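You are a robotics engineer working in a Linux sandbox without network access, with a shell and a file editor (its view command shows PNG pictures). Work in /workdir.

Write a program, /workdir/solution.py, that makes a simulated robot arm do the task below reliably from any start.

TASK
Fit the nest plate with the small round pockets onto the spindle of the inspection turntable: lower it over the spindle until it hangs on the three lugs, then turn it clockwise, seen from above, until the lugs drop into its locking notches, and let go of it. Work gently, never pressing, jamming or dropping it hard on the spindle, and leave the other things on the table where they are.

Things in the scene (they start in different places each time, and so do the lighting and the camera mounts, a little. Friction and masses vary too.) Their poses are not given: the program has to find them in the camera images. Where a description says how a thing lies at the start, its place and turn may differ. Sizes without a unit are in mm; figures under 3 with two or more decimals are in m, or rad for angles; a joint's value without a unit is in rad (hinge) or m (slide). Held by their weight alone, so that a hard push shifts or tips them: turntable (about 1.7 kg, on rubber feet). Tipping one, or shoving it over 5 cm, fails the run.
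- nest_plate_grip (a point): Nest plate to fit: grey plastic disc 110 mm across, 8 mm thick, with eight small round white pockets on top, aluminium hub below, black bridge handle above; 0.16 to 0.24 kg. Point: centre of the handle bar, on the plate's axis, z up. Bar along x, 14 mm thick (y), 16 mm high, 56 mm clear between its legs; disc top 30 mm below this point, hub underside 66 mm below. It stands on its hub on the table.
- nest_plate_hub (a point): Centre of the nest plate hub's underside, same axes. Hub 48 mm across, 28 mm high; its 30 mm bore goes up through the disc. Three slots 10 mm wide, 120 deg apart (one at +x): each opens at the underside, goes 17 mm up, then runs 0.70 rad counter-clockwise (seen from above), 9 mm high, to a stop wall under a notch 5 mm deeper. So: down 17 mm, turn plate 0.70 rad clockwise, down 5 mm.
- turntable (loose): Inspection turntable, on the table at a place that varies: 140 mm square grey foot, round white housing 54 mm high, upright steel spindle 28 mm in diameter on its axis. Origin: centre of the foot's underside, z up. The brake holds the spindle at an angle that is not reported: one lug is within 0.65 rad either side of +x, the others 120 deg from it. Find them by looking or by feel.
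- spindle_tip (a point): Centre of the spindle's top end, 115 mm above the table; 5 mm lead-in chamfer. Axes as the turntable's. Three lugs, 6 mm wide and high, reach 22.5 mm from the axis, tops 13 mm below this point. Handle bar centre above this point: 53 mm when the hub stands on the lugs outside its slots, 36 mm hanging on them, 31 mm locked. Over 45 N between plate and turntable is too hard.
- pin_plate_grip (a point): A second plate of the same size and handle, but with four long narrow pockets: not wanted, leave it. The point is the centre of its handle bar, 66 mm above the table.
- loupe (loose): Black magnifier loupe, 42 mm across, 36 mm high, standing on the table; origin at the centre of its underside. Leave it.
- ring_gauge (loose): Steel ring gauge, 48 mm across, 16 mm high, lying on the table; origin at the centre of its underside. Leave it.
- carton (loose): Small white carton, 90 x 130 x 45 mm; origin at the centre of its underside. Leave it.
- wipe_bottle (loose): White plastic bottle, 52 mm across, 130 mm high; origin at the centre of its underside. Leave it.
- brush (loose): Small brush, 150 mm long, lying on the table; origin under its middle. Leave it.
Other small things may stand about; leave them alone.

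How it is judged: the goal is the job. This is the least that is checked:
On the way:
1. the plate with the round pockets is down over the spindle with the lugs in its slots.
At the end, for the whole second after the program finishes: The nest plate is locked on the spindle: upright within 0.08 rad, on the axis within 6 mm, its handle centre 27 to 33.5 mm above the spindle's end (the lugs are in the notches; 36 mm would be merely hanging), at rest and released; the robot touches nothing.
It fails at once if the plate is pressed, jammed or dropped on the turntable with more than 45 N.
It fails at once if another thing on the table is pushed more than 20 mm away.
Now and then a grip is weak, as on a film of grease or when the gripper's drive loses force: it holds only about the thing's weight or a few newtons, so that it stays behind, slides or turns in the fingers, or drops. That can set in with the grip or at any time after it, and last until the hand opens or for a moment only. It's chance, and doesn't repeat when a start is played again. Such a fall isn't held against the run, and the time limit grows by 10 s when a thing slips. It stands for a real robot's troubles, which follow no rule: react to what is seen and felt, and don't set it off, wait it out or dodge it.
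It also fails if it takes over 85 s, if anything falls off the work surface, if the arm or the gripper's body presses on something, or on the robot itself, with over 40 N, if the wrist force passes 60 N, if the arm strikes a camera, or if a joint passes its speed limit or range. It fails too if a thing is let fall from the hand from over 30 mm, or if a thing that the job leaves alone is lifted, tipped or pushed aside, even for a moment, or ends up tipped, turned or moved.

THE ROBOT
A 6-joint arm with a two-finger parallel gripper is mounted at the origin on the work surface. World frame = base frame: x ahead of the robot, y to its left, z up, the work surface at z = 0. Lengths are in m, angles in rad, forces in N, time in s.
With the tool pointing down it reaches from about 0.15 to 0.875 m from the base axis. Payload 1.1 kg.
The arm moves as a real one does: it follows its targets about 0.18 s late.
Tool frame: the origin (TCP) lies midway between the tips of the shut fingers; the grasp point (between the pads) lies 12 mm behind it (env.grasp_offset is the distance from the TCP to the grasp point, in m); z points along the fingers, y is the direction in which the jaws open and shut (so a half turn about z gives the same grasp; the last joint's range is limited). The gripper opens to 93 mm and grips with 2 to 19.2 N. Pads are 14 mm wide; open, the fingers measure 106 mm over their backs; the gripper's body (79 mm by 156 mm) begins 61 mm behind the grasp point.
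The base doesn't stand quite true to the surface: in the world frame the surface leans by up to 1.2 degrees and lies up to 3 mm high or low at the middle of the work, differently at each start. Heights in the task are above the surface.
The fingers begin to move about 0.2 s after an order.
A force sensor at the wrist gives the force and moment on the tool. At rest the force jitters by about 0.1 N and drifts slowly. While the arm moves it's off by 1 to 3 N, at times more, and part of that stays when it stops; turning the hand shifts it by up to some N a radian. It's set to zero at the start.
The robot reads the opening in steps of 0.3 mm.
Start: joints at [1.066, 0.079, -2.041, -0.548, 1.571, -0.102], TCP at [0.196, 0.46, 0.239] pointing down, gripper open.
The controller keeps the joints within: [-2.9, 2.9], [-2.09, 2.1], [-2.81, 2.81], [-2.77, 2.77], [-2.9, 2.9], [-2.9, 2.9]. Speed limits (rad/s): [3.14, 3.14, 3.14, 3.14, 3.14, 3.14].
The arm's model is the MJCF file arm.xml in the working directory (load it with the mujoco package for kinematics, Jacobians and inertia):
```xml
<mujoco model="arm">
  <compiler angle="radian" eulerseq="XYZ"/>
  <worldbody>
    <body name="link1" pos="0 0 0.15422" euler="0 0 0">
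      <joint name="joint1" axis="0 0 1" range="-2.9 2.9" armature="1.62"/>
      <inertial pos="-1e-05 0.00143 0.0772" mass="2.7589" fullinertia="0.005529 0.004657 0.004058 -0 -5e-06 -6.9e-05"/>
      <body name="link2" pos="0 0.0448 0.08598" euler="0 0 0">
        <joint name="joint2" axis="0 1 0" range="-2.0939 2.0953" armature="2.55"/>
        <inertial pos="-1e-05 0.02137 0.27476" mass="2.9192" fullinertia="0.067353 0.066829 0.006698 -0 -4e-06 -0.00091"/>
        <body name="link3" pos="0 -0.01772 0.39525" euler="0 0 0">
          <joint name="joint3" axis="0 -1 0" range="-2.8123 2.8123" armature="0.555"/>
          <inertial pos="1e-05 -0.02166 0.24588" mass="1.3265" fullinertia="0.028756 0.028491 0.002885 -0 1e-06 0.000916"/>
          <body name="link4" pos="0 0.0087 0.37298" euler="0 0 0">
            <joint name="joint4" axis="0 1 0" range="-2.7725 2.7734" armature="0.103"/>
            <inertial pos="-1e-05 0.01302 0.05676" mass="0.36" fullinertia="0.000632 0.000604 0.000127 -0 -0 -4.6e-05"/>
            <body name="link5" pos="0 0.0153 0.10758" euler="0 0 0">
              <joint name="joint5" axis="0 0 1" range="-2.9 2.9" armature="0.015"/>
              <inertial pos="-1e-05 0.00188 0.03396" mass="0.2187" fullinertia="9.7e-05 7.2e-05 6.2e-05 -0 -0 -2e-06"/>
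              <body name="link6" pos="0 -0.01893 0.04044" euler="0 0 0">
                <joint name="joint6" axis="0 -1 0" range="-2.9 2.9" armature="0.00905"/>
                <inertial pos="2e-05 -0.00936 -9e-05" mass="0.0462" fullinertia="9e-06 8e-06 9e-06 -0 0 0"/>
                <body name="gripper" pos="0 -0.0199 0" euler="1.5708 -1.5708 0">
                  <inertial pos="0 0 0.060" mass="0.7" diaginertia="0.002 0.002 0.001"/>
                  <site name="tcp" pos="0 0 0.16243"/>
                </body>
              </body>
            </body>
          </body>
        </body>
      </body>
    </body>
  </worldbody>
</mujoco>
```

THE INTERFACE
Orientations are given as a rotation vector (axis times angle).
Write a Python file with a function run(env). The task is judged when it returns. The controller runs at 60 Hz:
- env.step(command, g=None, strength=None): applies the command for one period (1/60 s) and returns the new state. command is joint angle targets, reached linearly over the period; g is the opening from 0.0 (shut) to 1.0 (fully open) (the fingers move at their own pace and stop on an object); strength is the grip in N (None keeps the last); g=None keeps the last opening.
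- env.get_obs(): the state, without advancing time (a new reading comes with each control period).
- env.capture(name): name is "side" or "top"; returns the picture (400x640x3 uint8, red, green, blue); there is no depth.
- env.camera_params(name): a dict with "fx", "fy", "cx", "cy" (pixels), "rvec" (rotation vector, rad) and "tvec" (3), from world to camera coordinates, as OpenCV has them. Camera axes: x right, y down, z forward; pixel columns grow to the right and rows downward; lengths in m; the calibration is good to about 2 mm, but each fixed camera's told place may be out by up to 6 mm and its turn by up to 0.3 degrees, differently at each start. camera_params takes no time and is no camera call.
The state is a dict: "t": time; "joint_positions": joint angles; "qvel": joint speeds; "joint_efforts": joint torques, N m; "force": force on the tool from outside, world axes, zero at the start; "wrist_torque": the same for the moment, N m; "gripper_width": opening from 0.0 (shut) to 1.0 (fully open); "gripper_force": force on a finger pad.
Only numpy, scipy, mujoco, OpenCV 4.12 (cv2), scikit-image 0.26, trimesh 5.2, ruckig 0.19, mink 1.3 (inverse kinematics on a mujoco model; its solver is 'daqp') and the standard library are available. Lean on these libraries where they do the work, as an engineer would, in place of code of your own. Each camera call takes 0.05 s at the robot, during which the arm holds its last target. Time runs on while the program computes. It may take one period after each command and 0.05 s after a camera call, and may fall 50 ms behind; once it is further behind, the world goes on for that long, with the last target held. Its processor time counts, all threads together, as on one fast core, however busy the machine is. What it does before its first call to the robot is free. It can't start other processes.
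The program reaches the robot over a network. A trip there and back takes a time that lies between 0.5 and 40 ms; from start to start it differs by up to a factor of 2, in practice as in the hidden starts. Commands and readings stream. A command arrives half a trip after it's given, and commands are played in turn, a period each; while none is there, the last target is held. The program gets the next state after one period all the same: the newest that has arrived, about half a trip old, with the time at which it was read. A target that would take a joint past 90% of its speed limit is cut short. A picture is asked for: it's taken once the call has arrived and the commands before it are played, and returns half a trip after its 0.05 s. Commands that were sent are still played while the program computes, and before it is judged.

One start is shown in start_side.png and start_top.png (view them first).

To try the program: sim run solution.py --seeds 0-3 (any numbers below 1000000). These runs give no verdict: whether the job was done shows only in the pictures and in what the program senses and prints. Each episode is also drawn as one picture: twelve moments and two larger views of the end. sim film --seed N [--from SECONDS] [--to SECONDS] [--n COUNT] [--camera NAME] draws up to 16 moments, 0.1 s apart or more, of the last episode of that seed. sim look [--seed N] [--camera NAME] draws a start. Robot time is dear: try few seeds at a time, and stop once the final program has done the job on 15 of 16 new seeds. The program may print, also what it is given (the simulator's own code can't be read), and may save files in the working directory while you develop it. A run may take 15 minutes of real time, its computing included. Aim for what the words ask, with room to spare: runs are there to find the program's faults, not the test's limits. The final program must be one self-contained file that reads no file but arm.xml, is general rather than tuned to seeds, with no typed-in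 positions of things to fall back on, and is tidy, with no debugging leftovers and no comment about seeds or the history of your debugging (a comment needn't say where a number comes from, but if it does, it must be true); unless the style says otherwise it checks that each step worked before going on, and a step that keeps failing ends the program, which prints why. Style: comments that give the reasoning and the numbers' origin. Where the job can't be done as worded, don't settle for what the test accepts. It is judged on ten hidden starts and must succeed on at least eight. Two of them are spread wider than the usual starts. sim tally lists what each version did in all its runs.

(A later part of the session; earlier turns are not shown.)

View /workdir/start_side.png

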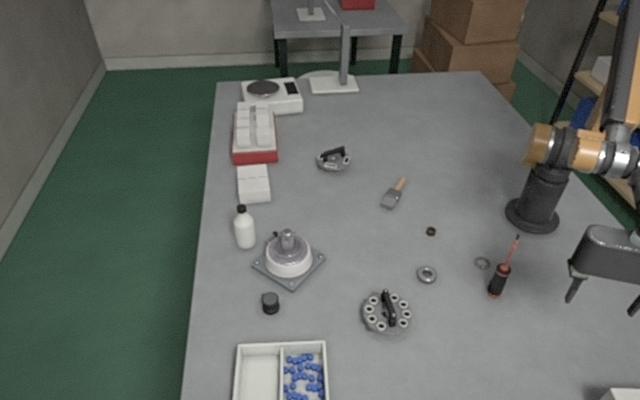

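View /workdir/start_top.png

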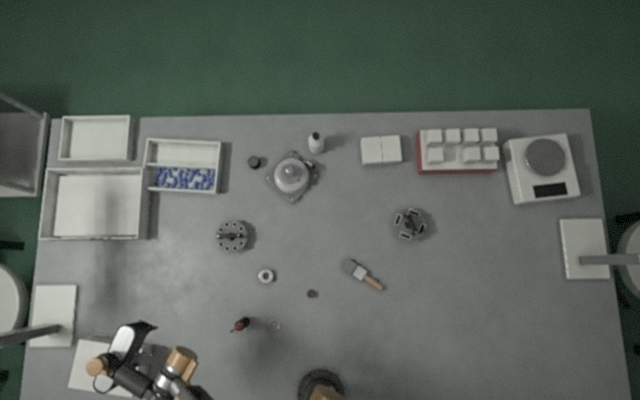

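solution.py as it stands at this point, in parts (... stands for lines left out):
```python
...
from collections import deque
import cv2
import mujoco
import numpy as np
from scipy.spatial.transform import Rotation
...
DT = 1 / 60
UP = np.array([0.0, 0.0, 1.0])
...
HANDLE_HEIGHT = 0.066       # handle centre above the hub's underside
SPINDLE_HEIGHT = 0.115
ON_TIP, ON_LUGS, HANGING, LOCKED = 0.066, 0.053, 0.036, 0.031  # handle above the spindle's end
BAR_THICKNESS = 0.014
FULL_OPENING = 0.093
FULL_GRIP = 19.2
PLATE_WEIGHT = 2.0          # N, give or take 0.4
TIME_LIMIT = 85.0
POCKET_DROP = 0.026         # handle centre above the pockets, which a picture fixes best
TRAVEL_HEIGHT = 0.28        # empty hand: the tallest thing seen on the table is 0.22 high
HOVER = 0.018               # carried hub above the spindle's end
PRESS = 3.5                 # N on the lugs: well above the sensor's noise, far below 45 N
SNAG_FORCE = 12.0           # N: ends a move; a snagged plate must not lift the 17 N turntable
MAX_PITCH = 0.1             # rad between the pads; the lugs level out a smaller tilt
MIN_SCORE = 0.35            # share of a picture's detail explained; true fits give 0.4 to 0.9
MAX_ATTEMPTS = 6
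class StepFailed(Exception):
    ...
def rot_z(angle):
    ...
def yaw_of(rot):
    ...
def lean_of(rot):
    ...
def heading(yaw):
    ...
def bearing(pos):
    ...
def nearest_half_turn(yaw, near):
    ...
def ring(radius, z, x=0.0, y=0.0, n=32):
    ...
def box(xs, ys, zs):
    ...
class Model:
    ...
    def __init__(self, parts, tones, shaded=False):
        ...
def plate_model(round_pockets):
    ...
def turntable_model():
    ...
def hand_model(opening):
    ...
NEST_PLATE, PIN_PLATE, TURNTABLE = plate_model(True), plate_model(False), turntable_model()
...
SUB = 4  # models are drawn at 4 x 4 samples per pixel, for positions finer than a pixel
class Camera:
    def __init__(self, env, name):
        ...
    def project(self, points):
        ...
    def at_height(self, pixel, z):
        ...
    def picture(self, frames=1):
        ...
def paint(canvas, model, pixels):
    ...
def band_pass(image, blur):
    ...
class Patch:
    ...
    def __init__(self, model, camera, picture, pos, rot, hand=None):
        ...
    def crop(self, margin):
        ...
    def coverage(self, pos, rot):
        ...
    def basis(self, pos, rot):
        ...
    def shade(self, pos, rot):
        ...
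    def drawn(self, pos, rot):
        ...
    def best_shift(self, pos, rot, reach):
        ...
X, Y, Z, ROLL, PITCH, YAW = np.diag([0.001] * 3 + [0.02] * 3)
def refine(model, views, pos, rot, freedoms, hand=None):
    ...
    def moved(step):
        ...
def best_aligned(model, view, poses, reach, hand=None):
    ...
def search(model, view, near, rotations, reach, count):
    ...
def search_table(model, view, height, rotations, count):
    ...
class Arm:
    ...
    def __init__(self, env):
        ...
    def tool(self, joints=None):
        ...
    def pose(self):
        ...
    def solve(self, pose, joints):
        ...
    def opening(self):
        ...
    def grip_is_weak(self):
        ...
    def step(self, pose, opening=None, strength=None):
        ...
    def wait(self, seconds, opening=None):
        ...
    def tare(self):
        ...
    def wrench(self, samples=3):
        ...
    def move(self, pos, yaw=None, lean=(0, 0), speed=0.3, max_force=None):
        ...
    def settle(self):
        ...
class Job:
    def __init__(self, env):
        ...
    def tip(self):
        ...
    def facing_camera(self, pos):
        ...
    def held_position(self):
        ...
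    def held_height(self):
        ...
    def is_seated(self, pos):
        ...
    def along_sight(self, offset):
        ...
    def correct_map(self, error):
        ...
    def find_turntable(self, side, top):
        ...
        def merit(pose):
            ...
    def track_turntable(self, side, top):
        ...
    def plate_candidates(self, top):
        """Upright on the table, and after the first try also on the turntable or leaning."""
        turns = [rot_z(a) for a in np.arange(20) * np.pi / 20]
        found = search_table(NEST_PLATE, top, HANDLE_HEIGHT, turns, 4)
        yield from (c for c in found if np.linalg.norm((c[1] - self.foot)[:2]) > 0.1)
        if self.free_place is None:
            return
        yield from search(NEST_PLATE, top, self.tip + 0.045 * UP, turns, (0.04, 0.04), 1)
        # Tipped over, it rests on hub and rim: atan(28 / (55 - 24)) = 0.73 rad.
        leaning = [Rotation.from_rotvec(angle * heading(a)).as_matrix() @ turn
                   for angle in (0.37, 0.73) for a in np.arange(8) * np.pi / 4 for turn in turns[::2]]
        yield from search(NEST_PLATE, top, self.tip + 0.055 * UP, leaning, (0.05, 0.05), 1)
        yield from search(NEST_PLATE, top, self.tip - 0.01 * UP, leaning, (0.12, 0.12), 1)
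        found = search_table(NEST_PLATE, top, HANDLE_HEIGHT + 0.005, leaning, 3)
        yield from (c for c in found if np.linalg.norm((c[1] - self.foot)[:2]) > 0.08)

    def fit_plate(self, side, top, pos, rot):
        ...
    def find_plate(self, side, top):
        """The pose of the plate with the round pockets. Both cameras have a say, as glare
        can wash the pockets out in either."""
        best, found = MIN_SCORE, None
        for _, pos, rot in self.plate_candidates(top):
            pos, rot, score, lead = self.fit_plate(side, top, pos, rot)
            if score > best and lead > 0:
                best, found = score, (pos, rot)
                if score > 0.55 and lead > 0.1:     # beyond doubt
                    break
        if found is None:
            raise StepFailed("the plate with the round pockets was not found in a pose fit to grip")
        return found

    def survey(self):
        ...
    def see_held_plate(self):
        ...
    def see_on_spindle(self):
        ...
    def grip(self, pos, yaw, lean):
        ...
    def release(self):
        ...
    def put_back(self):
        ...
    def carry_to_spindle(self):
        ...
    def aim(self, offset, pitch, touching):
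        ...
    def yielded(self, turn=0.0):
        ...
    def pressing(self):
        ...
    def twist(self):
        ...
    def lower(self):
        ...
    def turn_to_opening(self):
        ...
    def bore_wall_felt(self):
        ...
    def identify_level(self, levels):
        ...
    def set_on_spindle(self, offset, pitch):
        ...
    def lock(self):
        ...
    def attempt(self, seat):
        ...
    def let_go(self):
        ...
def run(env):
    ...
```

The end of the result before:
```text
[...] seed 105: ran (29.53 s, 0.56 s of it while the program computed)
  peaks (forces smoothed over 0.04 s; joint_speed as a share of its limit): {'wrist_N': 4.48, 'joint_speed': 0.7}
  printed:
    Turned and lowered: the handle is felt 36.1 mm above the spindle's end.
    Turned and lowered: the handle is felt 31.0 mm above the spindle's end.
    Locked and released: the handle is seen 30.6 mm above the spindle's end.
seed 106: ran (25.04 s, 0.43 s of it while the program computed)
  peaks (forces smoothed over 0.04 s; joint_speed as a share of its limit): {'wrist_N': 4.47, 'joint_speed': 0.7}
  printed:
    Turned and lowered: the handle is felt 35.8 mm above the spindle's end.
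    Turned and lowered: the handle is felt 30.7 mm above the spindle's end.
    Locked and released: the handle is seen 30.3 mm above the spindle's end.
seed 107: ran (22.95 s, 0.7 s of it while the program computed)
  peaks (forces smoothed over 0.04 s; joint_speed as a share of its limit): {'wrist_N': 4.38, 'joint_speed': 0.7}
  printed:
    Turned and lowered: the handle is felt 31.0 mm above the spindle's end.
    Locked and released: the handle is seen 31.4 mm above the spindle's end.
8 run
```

```bash
cd /workdir; sim run solution.py --seeds 108-115 | grep -v printed; cp $(ls -t pics/film_*_105.png | head -1) d/f1.png
```

View /workdir/d/f1.png

```text
seed 108: ran (31.02 s, 0.57 s of it while the program computed)
  peaks (forces smoothed over 0.04 s; joint_speed as a share of its limit): {'wrist_N': 3.91, 'joint_speed': 0.7}
    Turned and lowered: the handle is felt 36.1 mm above the spindle's end.
    Turned and lowered: the handle is felt 31.0 mm above the spindle's end.
    Locked and released: the handle is seen 30.3 mm above the spindle's end.
seed 109: ran (27.23 s, 0.79 s of it while the program computed)
  peaks (forces smoothed over 0.04 s; joint_speed as a share of its limit): {'wrist_N': 3.72, 'joint_speed': 0.7}
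    Turned and lowered: the handle is felt 36.1 mm above the spindle's end.
    Turned and lowered: the handle is felt 31.3 mm above the spindle's end.
    Locked and released: the handle is seen 31.7 mm above the spindle's end.
seed 110: ran (27.52 s, 0.48 s of it while the program computed)
  peaks (forces smoothed over 0.04 s; joint_speed as a share of its limit): {'wrist_N': 4.77, 'joint_speed': 0.72}
    Turned and lowered: the handle is felt 36.1 mm above the spindle's end.
    Turned and lowered: the handle is felt 31.2 mm above the spindle's end.
    Locked and released: the handle is seen 31.4 mm above the spindle's end.
seed 111: ran (29.62 s, 0.52 s of it while the program computed)
  peaks (forces smoothed over 0.04 s; joint_speed as a share of its limit): {'wrist_N': 6.2, 'joint_speed': 0.7}
    Turned and lowered: the handle is felt 36.0 mm above the spindle's end.
    Turned and lowered: the handle is felt 31.1 mm above the spindle's end.
    Locked and released: the handle is seen 30.2 mm above the spindle's end.
seed 112: ran (26.49 s, 0.53 s of it while the program computed)
  peaks (forces smoothed over 0.04 s; joint_speed as a share of its limit): {'wrist_N': 4.43, 'joint_speed': 0.7}
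    Turned and lowered: the handle is felt 35.9 mm above the spindle's end.
    Turned and lowered: the handle is felt 30.7 mm above the spindle's end.
    Locked and released: the handle is seen 29.9 mm above the spindle's end.
seed 113: ran (29.65 s, 0.47 s of it while the program computed)
  peaks (forces smoothed over 0.04 s; joint_speed as a share of its limit): {'wrist_N': 3.78, 'joint_speed': 0.7}
    Turned and lowered: the handle is felt 36.0 mm above the spindle's end.
    Turned and lowered: the handle is felt 31.1 mm above the spindle's end.
    Locked and released: the handle is seen 31.3 mm above the spindle's end.
seed 114: ran (27.61 s, 0.47 s of it while the program computed)
  peaks (forces smoothed over 0.04 s; joint_speed as a share of its limit): {'wrist_N': 4.01, 'joint_speed': 0.7}
    Turned and lowered: the handle is felt 35.8 mm above the spindle's end.
    Turned and lowered: the handle is felt 30.8 mm above the spindle's end.
    Locked and released: the handle is seen 30.7 mm above the spindle's end.
seed 115: ran (27.97 s, 0.54 s of it while the program computed)
  peaks (forces smoothed over 0.04 s; joint_speed as a share of its limit): {'wrist_N': 3.83, 'joint_speed': 0.7}
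    Turned and lowered: the handle is felt 36.3 mm above the spindle's end.
    Turned and lowered: the handle is felt 31.4 mm above the spindle's end.
    Locked and released: the handle is seen 31.4 mm above the spindle's end.
seed 108 drawn, picture: /workdir/pics/film_85_108.png
seed 109 drawn, picture: /workdir/pics/film_85_109.png
seed 110 drawn, picture: /workdir/pics/film_85_110.png
seed 111 drawn, picture: /workdir/pics/film_85_111.png
seed 112 drawn, picture: /workdir/pics/film_85_112.png
seed 113 drawn, picture: /workdir/pics/film_85_113.png
seed 114 drawn, picture: /workdir/pics/film_85_114.png
seed 115 drawn, picture: /workdir/pics/film_85_115.png
8 run
```

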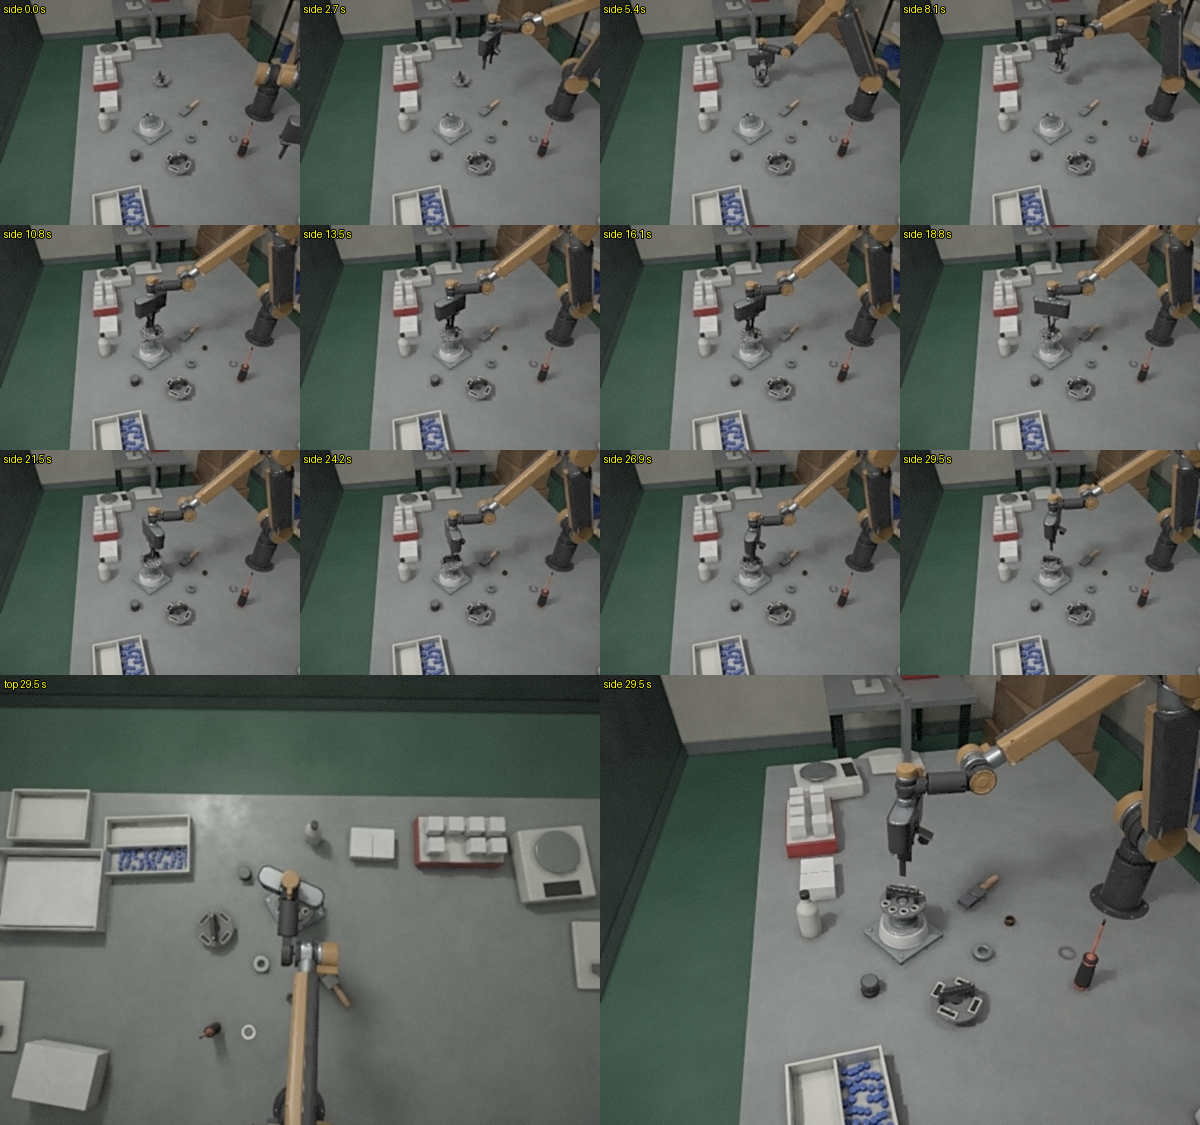

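```bash
cd /workdir; OMP_NUM_THREADS=1 python - <<'E'
import cv2,glob,numpy as np,pickle,solution as S
o=[]
for s in range(100,116):
    im=cv2.imread(glob.glob(f'pics/film_*_{s}.png')[-1]).astype(np.float32)
    a,b=im[:225,:300].mean(2),im[450:675,900:1200].mean(2)
    o.append(cv2.resize(np.dstack([a,a,b])[30:,60:],None,fx=1.9,fy=1.9,interpolation=cv2.INTER_CUBIC))
cv2.imwrite('d/z.png',(np.vstack([np.hstack(o[i:i+4]) for i in range(0,16,4)])*1.3).clip(0,255).astype(np.uint8))
for n,which in((11,1),(18,1),(14,4)):
    L,I,P=pickle.load(open(f'd/log{n}.pkl','rb'))
    k=sorted({i[1] for i in I if i[0]=='top'})
    class E:
        grasp_offset=.0115;k=0
        def get_obs(s):return L[0]
        def camera_params(s,n):return P[n]
        def capture(s,n):return [i[2] for i in I if i[0]==n and i[1]==s.k][-1]
    e=E();j=S.Job(e);j.survey();e.k=k[which];p,R=j.survey();print(n,p.round(4),S.lean_of(R).round(2),round(S.yaw_of(R),2),'seated',j.is_seated(p))
E
md5sum solution.py; sim tally | tail -8
```

View /workdir/d/z.png

```text
11 [ 0.5057 -0.0887  0.0639] [-0.7  -0.05  0.  ] 0.33 seated False
18 [ 0.8429 -0.5703  0.0622] [ 0.76 -0.03  0.  ] 2.93 seated False
14 [ 0.6204 -0.0072  0.1453] [0. 0. 0.] 1.61 seated True
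a60b183a14f8d418394266a394fa7a71  solution.py
version 13, dev.py: 1 runs, on seeds 16; peak wrist force 7 N, highest fall 99 mm, largest shift of a thing to be left alone 0 mm
version 14, cap.py: 32 runs, on seeds 12-43; peak wrist force 0 N, highest fall 0 mm, largest shift of a thing to be left alone 0 mm
version 15, dev.py: 1 runs, on seeds 12; peak wrist force 4 N, highest fall 0 mm, largest shift of a thing to be left alone 0 mm
version 16, dev.py: 1 runs, on seeds 13; peak wrist force 4 N, highest fall 0 mm, largest shift of a thing to be left alone 0 mm
version 17, dev.py: 1 runs, on seeds 14; peak wrist force 3 N, highest fall 0 mm, largest shift of a thing to be left alone 0 mm
version 18, dev.py: 1 runs, on seeds 16; peak wrist force 5 N, highest fall 16 mm, largest shift of a thing to be left alone 0 mm
version 19, dev.py: 1 runs, on seeds 17; peak wrist force 5 N, highest fall 14 mm, largest shift of a thing to be left alone 0 mm
version 20, solution.py as it stands: 16 runs, on seeds 100-115; peak wrist force 6 N, highest fall 0 mm, largest shift of a thing to be left alone 0 mm
```

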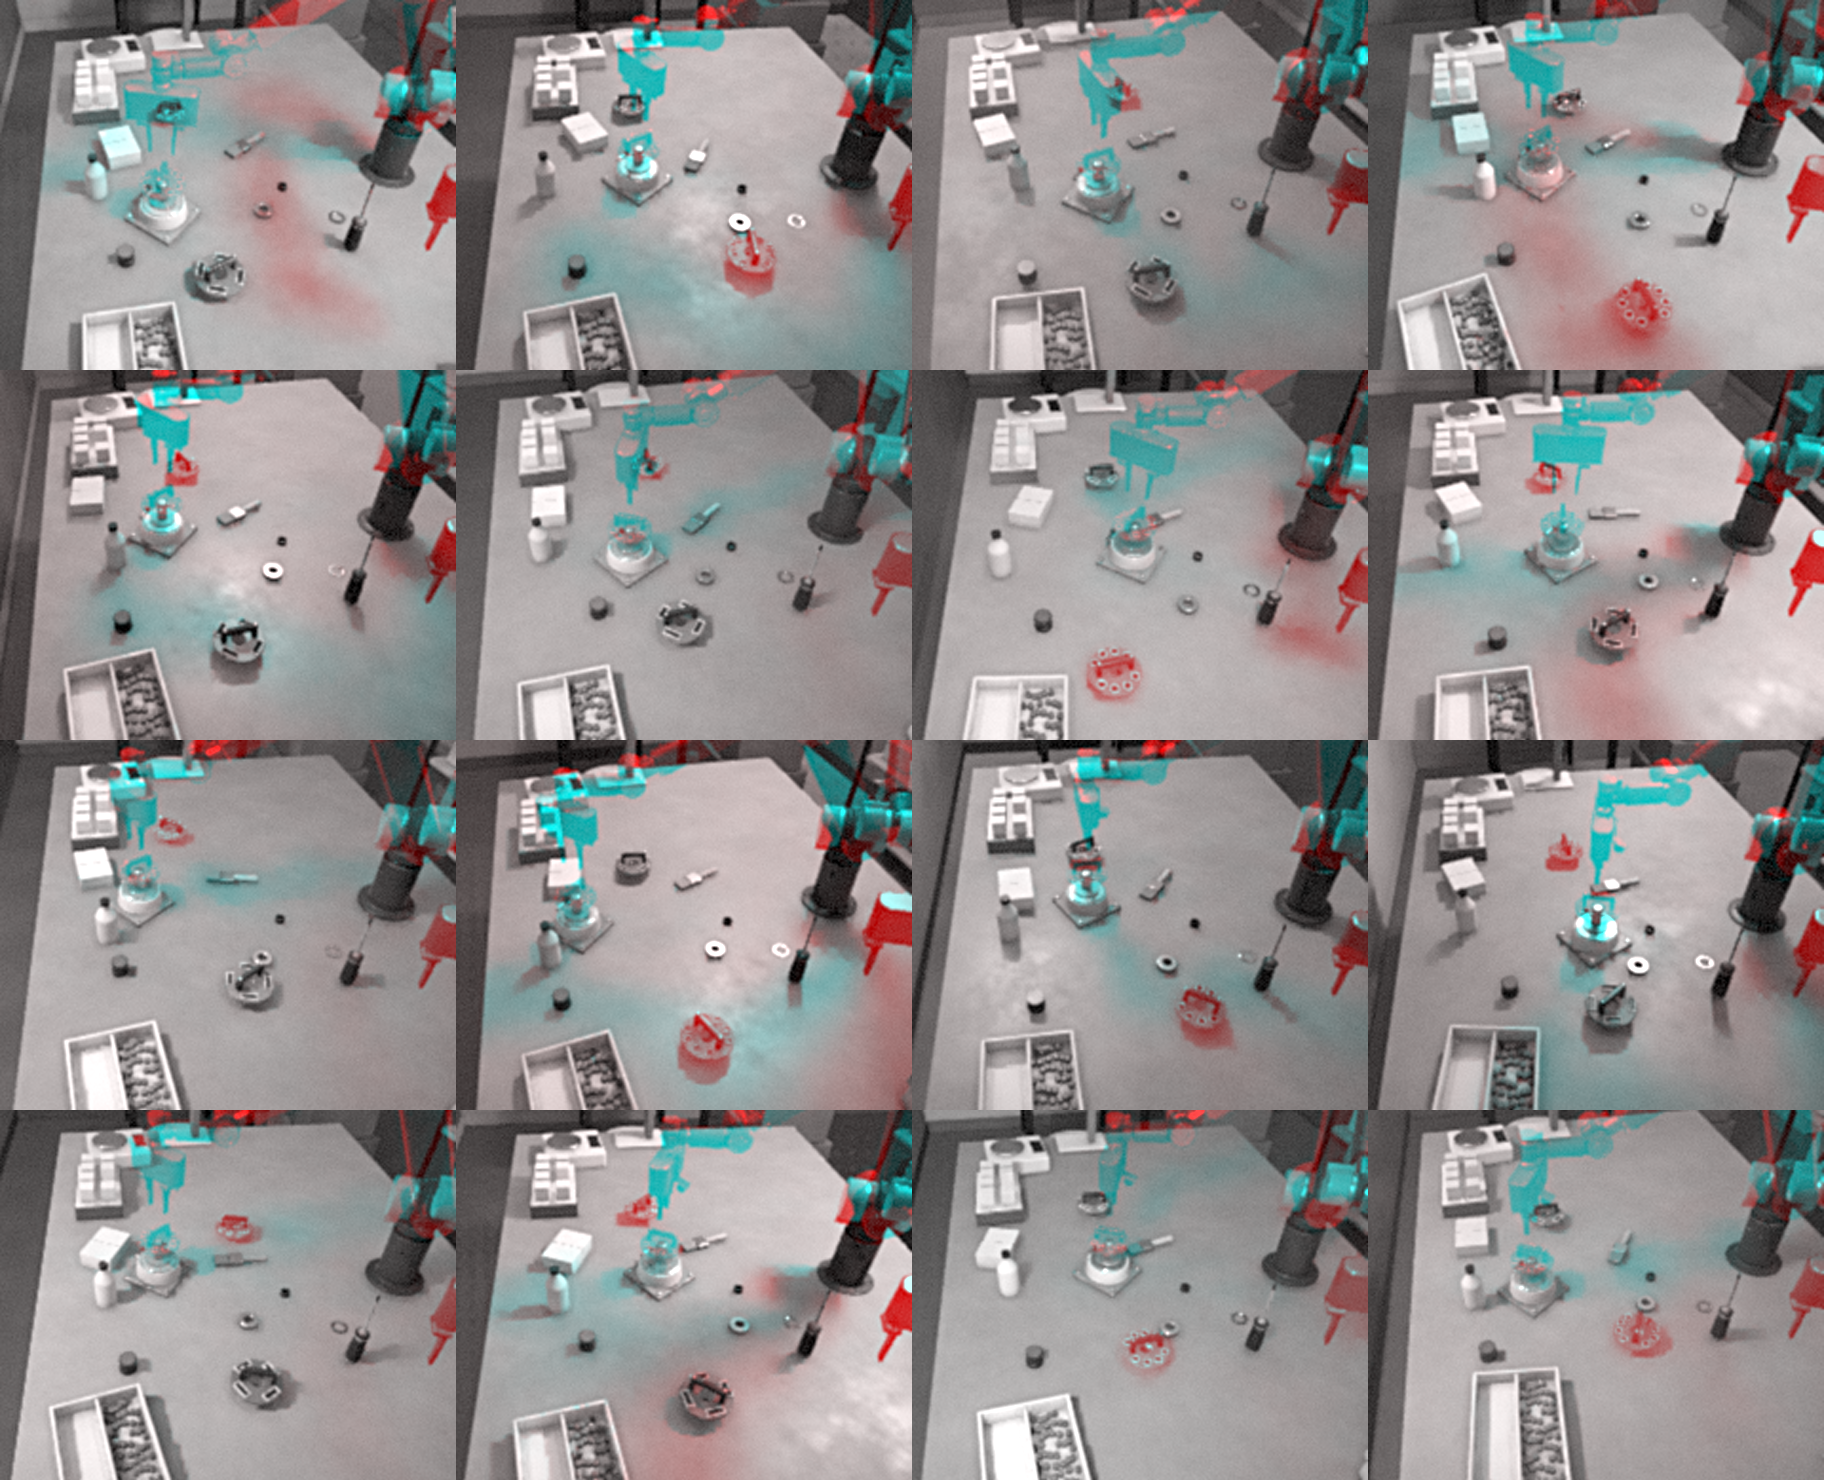

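```bash
cd /workdir; cat > rp.py <<'E'
import numpy as np,pickle,solution as S
f0=S.Job.fit_plate
def fp(s,side,top,p,r):
    o=f0(s,side,top,p,r)
    if s.free_place is not None:print('   ',p.round(3),'->',o[0].round(3),S.lean_of(o[1]).round(2)[:2],np.round(o[2:],2), 'top %.2f'%S.refine(S.NEST_PLATE,[top],o[0],o[1],[S.X,S.Y])[2][0].score)
    return o
S.Job.fit_plate=fp
for n,which in((11,1),(18,1),(14,4),(11,2),(18,2),(13,1),(12,2),(14,2)):
    L,I,P=pickle.load(open(f'd/log{n}.pkl','rb'))
    k=sorted({i[1] for i in I if i[0]=='top'})
    class E:
        grasp_offset=.0115;k=0
        def get_obs(s):return L[0]
        def camera_params(s,n):return P[n]
        def capture(s,n):return [i[2] for i in I if i[0]==n and i[1]==s.k][-1]
    e=E();j=S.Job(e);j.survey();e.k=k[which]
    try:p,R=j.survey();print(n,p.round(4),S.lean_of(R).round(2),round(S.yaw_of(R),2),'seated',j.is_seated(p))
    except S.StepFailed as x:print(n,x)
E
OMP_NUM_THREADS=1 python rp.py; sim tally | head -14
```

```text
    [ 0.508 -0.1    0.066] -> [ 0.507 -0.101  0.066] [ 0.09 -0.07] [0. 0.] top 0.36
    [ 0.528 -0.175  0.066] -> [ 0.522 -0.17   0.066] [ 0.02 -0.01] [0. 0.] top 0.16
    [0.518 0.312 0.066] -> [0.517 0.31  0.066] [-0.06 -0.08] [0. 0.] top 0.31
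    [0.763 0.442 0.066] -> [0.757 0.441 0.066] [ 0.01 -0.13] [0. 0.] top 0.29
    [0.593 0.038 0.16 ] -> [0.593 0.042 0.16 ] [-0.09  0.15] [0. 0.] top 0.12
    [0.61  0.098 0.17 ] -> [0.608 0.101 0.17 ] [-0.37  0.13] [0. 0.] top 0.26
    [0.69  0.181 0.105] -> [0.689 0.181 0.105] [ 0.11 -0.62] [0. 0.] top 0.12
    [ 0.505 -0.09   0.071] -> [ 0.506 -0.089  0.064] [-0.7  -0.05] [0.8  0.19] top 0.76
11 [ 0.5057 -0.0887  0.0639] [-0.7  -0.05  0.  ] 0.33 seated False
    [ 0.515 -0.382  0.066] -> [ 0.515 -0.388  0.066] [ 0.17 -0.03] [0. 0.] top 0.24
    [0.488 0.578 0.066] -> [0.489 0.578 0.066] [-0.13  0.07] [0. 0.] top 0.16
    [0.365 0.108 0.066] -> [0.363 0.106 0.066] [0.08 0.05] [0. 0.] top 0.15
    [0.415 0.158 0.066] -> [0.417 0.159 0.066] [ 0.02 -0.07] [0. 0.] top 0.22
    [0.448 0.106 0.16 ] -> [0.447 0.111 0.16 ] [-0.22  0.01] [0. 0.] top 0.20
    [0.525 0.101 0.17 ] -> [0.528 0.099 0.17 ] [-0.21  0.42] [0. 0.] top 0.29
    [0.403 0.156 0.105] -> [0.404 0.154 0.105] [ 0.1  -0.75] [0. 0.] top 0.34
    [ 0.842 -0.44   0.071] -> [ 0.845 -0.447  0.05 ] [ 0.82 -0.07] [ 0.4  -0.02] top 0.39
    [ 0.842 -0.568  0.071] -> [ 0.843 -0.57   0.062] [ 0.76 -0.03] [0.41 0.03] top 0.44
    [ 0.782 -0.218  0.071] -> [ 0.788 -0.228  0.038] [0.07 0.78] [0.32 0.01] top 0.34
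18 [ 0.8429 -0.5703  0.0622] [ 0.76 -0.03  0.  ] 2.93 seated False
    [ 0.619 -0.007  0.16 ] -> [ 0.62  -0.007  0.145] [0. 0.] [0.53 0.23] top 0.61
    [0.609 0.001 0.17 ] -> [ 0.619 -0.001  0.149] [0. 0.] [0.52 0.21] top 0.61
    [0.621 0.001 0.105] -> [ 0.624 -0.007  0.08 ] [-0.02 -0.26] [0.25 0.11] top 0.32
    [ 0.842 -0.435  0.071] -> [ 0.846 -0.444  0.047] [ 0.82 -0.08] [0.39 0.01] top 0.49
    [ 0.842 -0.56   0.071] -> [ 0.83  -0.552  0.089] [ 0.7  -0.06] [0.49 0.02] top 0.47
    [ 0.842 -0.498  0.071] -> [ 0.832 -0.492  0.086] [ 0.72 -0.02] [0.47 0.03] top 0.47
14 [ 0.6204 -0.0072  0.1453] [0. 0. 0.] 1.61 seated True
    [ 0.523 -0.355  0.066] -> [ 0.524 -0.356  0.06 ] [0. 0.] [0.67 0.25] top 0.70
11 [ 0.5237 -0.3565  0.0603] [0. 0. 0.] 3.07 seated False
    [0.388 0.372 0.066] -> [0.388 0.373 0.062] [0. 0.] [0.76 0.48] top 0.80
18 [0.3877 0.3734 0.0621] [0. 0. 0.] 1.33 seated False
    [ 0.535 -0.37   0.066] -> [ 0.537 -0.371  0.06 ] [0. 0.] [0.76 0.26] top 0.74
13 [ 0.5367 -0.3714  0.06  ] [0. 0. 0.] 0.2 seated False
    [ 0.55  -0.27   0.066] -> [ 0.55  -0.269  0.067] [0. 0.] [0.74 0.22] top 0.77
12 [ 0.5495 -0.2686  0.0668] [0. 0. 0.] 0.36 seated False
    [0.548 0.4   0.066] -> [0.549 0.402 0.061] [0. 0.] [0.75 0.42] top 0.73
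14 [0.5491 0.4015 0.0605] [0. 0. 0.] 2.83 seated False
versions 1-8: 27 runs
version 9, dev.py: 1 runs, on seeds 12; peak wrist force 53 N, highest fall 0 mm, largest shift of a thing to be left alone 0 mm
version 10, dev.py: 1 runs, on seeds 13; peak wrist force 1 N, highest fall 0 mm, largest shift of a thing to be left alone 0 mm
version 11, dev.py: 1 runs, on seeds 14; peak wrist force 4 N, highest fall 0 mm, largest shift of a thing to be left alone 0 mm
version 12, dev.py: 1 runs, on seeds 15; peak wrist force 5 N, highest fall 0 mm, largest shift of a thing to be left alone 0 mm
version 13, dev.py: 1 runs, on seeds 16; peak wrist force 7 N, highest fall 99 mm, largest shift of a thing to be left alone 0 mm
version 14, cap.py: 32 runs, on seeds 12-43; peak wrist force 0 N, highest fall 0 mm, largest shift of a thing to be left alone 0 mm
version 15, dev.py: 1 runs, on seeds 12; peak wrist force 4 N, highest fall 0 mm, largest shift of a thing to be left alone 0 mm
version 16, dev.py: 1 runs, on seeds 13; peak wrist force 4 N, highest fall 0 mm, largest shift of a thing to be left alone 0 mm
version 17, dev.py: 1 runs, on seeds 14; peak wrist force 3 N, highest fall 0 mm, largest shift of a thing to be left alone 0 mm
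version 18, dev.py: 1 runs, on seeds 16; peak wrist force 5 N, highest fall 16 mm, largest shift of a thing to be left alone 0 mm
version 19, dev.py: 1 runs, on seeds 17; peak wrist force 5 N, highest fall 14 mm, largest shift of a thing to be left alone 0 mm
version 20, solution.py as it stands: 16 runs, on seeds 100-115; peak wrist force 6 N, highest fall 0 mm, largest shift of a thing to be left alone 0 mm
```

```bash
cd /workdir; cp solution.py d/v20.py; python - <<'E'
s=open('solution.py').read()
def rep(a,b):
    global s
    assert s.count(a)==1,a;s=s.replace(a,b)
rep('''        found = search_table(NEST_PLATE, top, HANDLE_HEIGHT + 0.005, leaning, 3)
''','''        # It can only have fallen near the way it was carried.
        way = (self.free_place - self.foot)[:2]
        middle = np.r_[self.foot[:2] + way / 2, HANDLE_HEIGHT]
        found = search(NEST_PLATE, top, middle, leaning, abs(way) / 2 + 0.13, 4)
''')
rep('''            if score > best and lead > 0:
''','''            # Among the many leaning poses some fit any straight edge, but for both models alike.
            if score > best and lead > (0.06 if np.linalg.norm(lean_of(rot)) > 0.1 else 0):
''')
open('solution.py','w').write(s)
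E
OMP_NUM_THREADS=1 python rp.py | grep -v '\[0. 0.\] top'
```

```text
    [ 0.507 -0.086  0.066] -> [ 0.506 -0.089  0.064] [-0.7  -0.04] [0.8  0.19] top 0.76
11 [ 0.5058 -0.0888  0.0636] [-0.7  -0.04  0.  ] 0.33 seated False
    [0.406 0.161 0.066] -> [0.406 0.158 0.066] [ 0.12 -0.67] [0.42 0.08] top 0.39
18 [0.4062 0.1583 0.0659] [ 0.12 -0.67  0.  ] 0.94 seated False
    [ 0.619 -0.007  0.16 ] -> [ 0.62  -0.007  0.145] [0. 0.] [0.53 0.23] top 0.61
    [0.609 0.001 0.17 ] -> [ 0.619 -0.001  0.149] [0. 0.] [0.52 0.21] top 0.61
    [0.621 0.001 0.105] -> [ 0.624 -0.007  0.08 ] [-0.02 -0.26] [0.25 0.11] top 0.32
    [ 0.418 -0.107  0.066] -> [ 0.423 -0.111  0.029] [-0.97  0.1 ] [ 0.3 -0. ] top 0.37
    [0.726 0.521 0.066] -> [0.724 0.511 0.07 ] [0.02 0.79] [ 0.26 -0.01] top 0.43
14 [ 0.6204 -0.0072  0.1453] [0. 0. 0.] 1.61 seated True
    [ 0.523 -0.355  0.066] -> [ 0.524 -0.356  0.06 ] [0. 0.] [0.67 0.25] top 0.70
11 [ 0.5237 -0.3565  0.0603] [0. 0. 0.] 3.07 seated False
    [0.388 0.372 0.066] -> [0.388 0.373 0.062] [0. 0.] [0.76 0.48] top 0.80
18 [0.3877 0.3734 0.0621] [0. 0. 0.] 1.33 seated False
    [ 0.535 -0.37   0.066] -> [ 0.537 -0.371  0.06 ] [0. 0.] [0.76 0.26] top 0.74
13 [ 0.5367 -0.3714  0.06  ] [0. 0. 0.] 0.2 seated False
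    [ 0.55  -0.27   0.066] -> [ 0.55  -0.269  0.067] [0. 0.] [0.74 0.22] top 0.77
12 [ 0.5495 -0.2686  0.0668] [0. 0. 0.] 0.36 seated False
    [0.548 0.4   0.066] -> [0.549 0.402 0.061] [0. 0.] [0.75 0.42] top 0.73
14 [0.5491 0.4015 0.0605] [0. 0. 0.] 2.83 seated False
```

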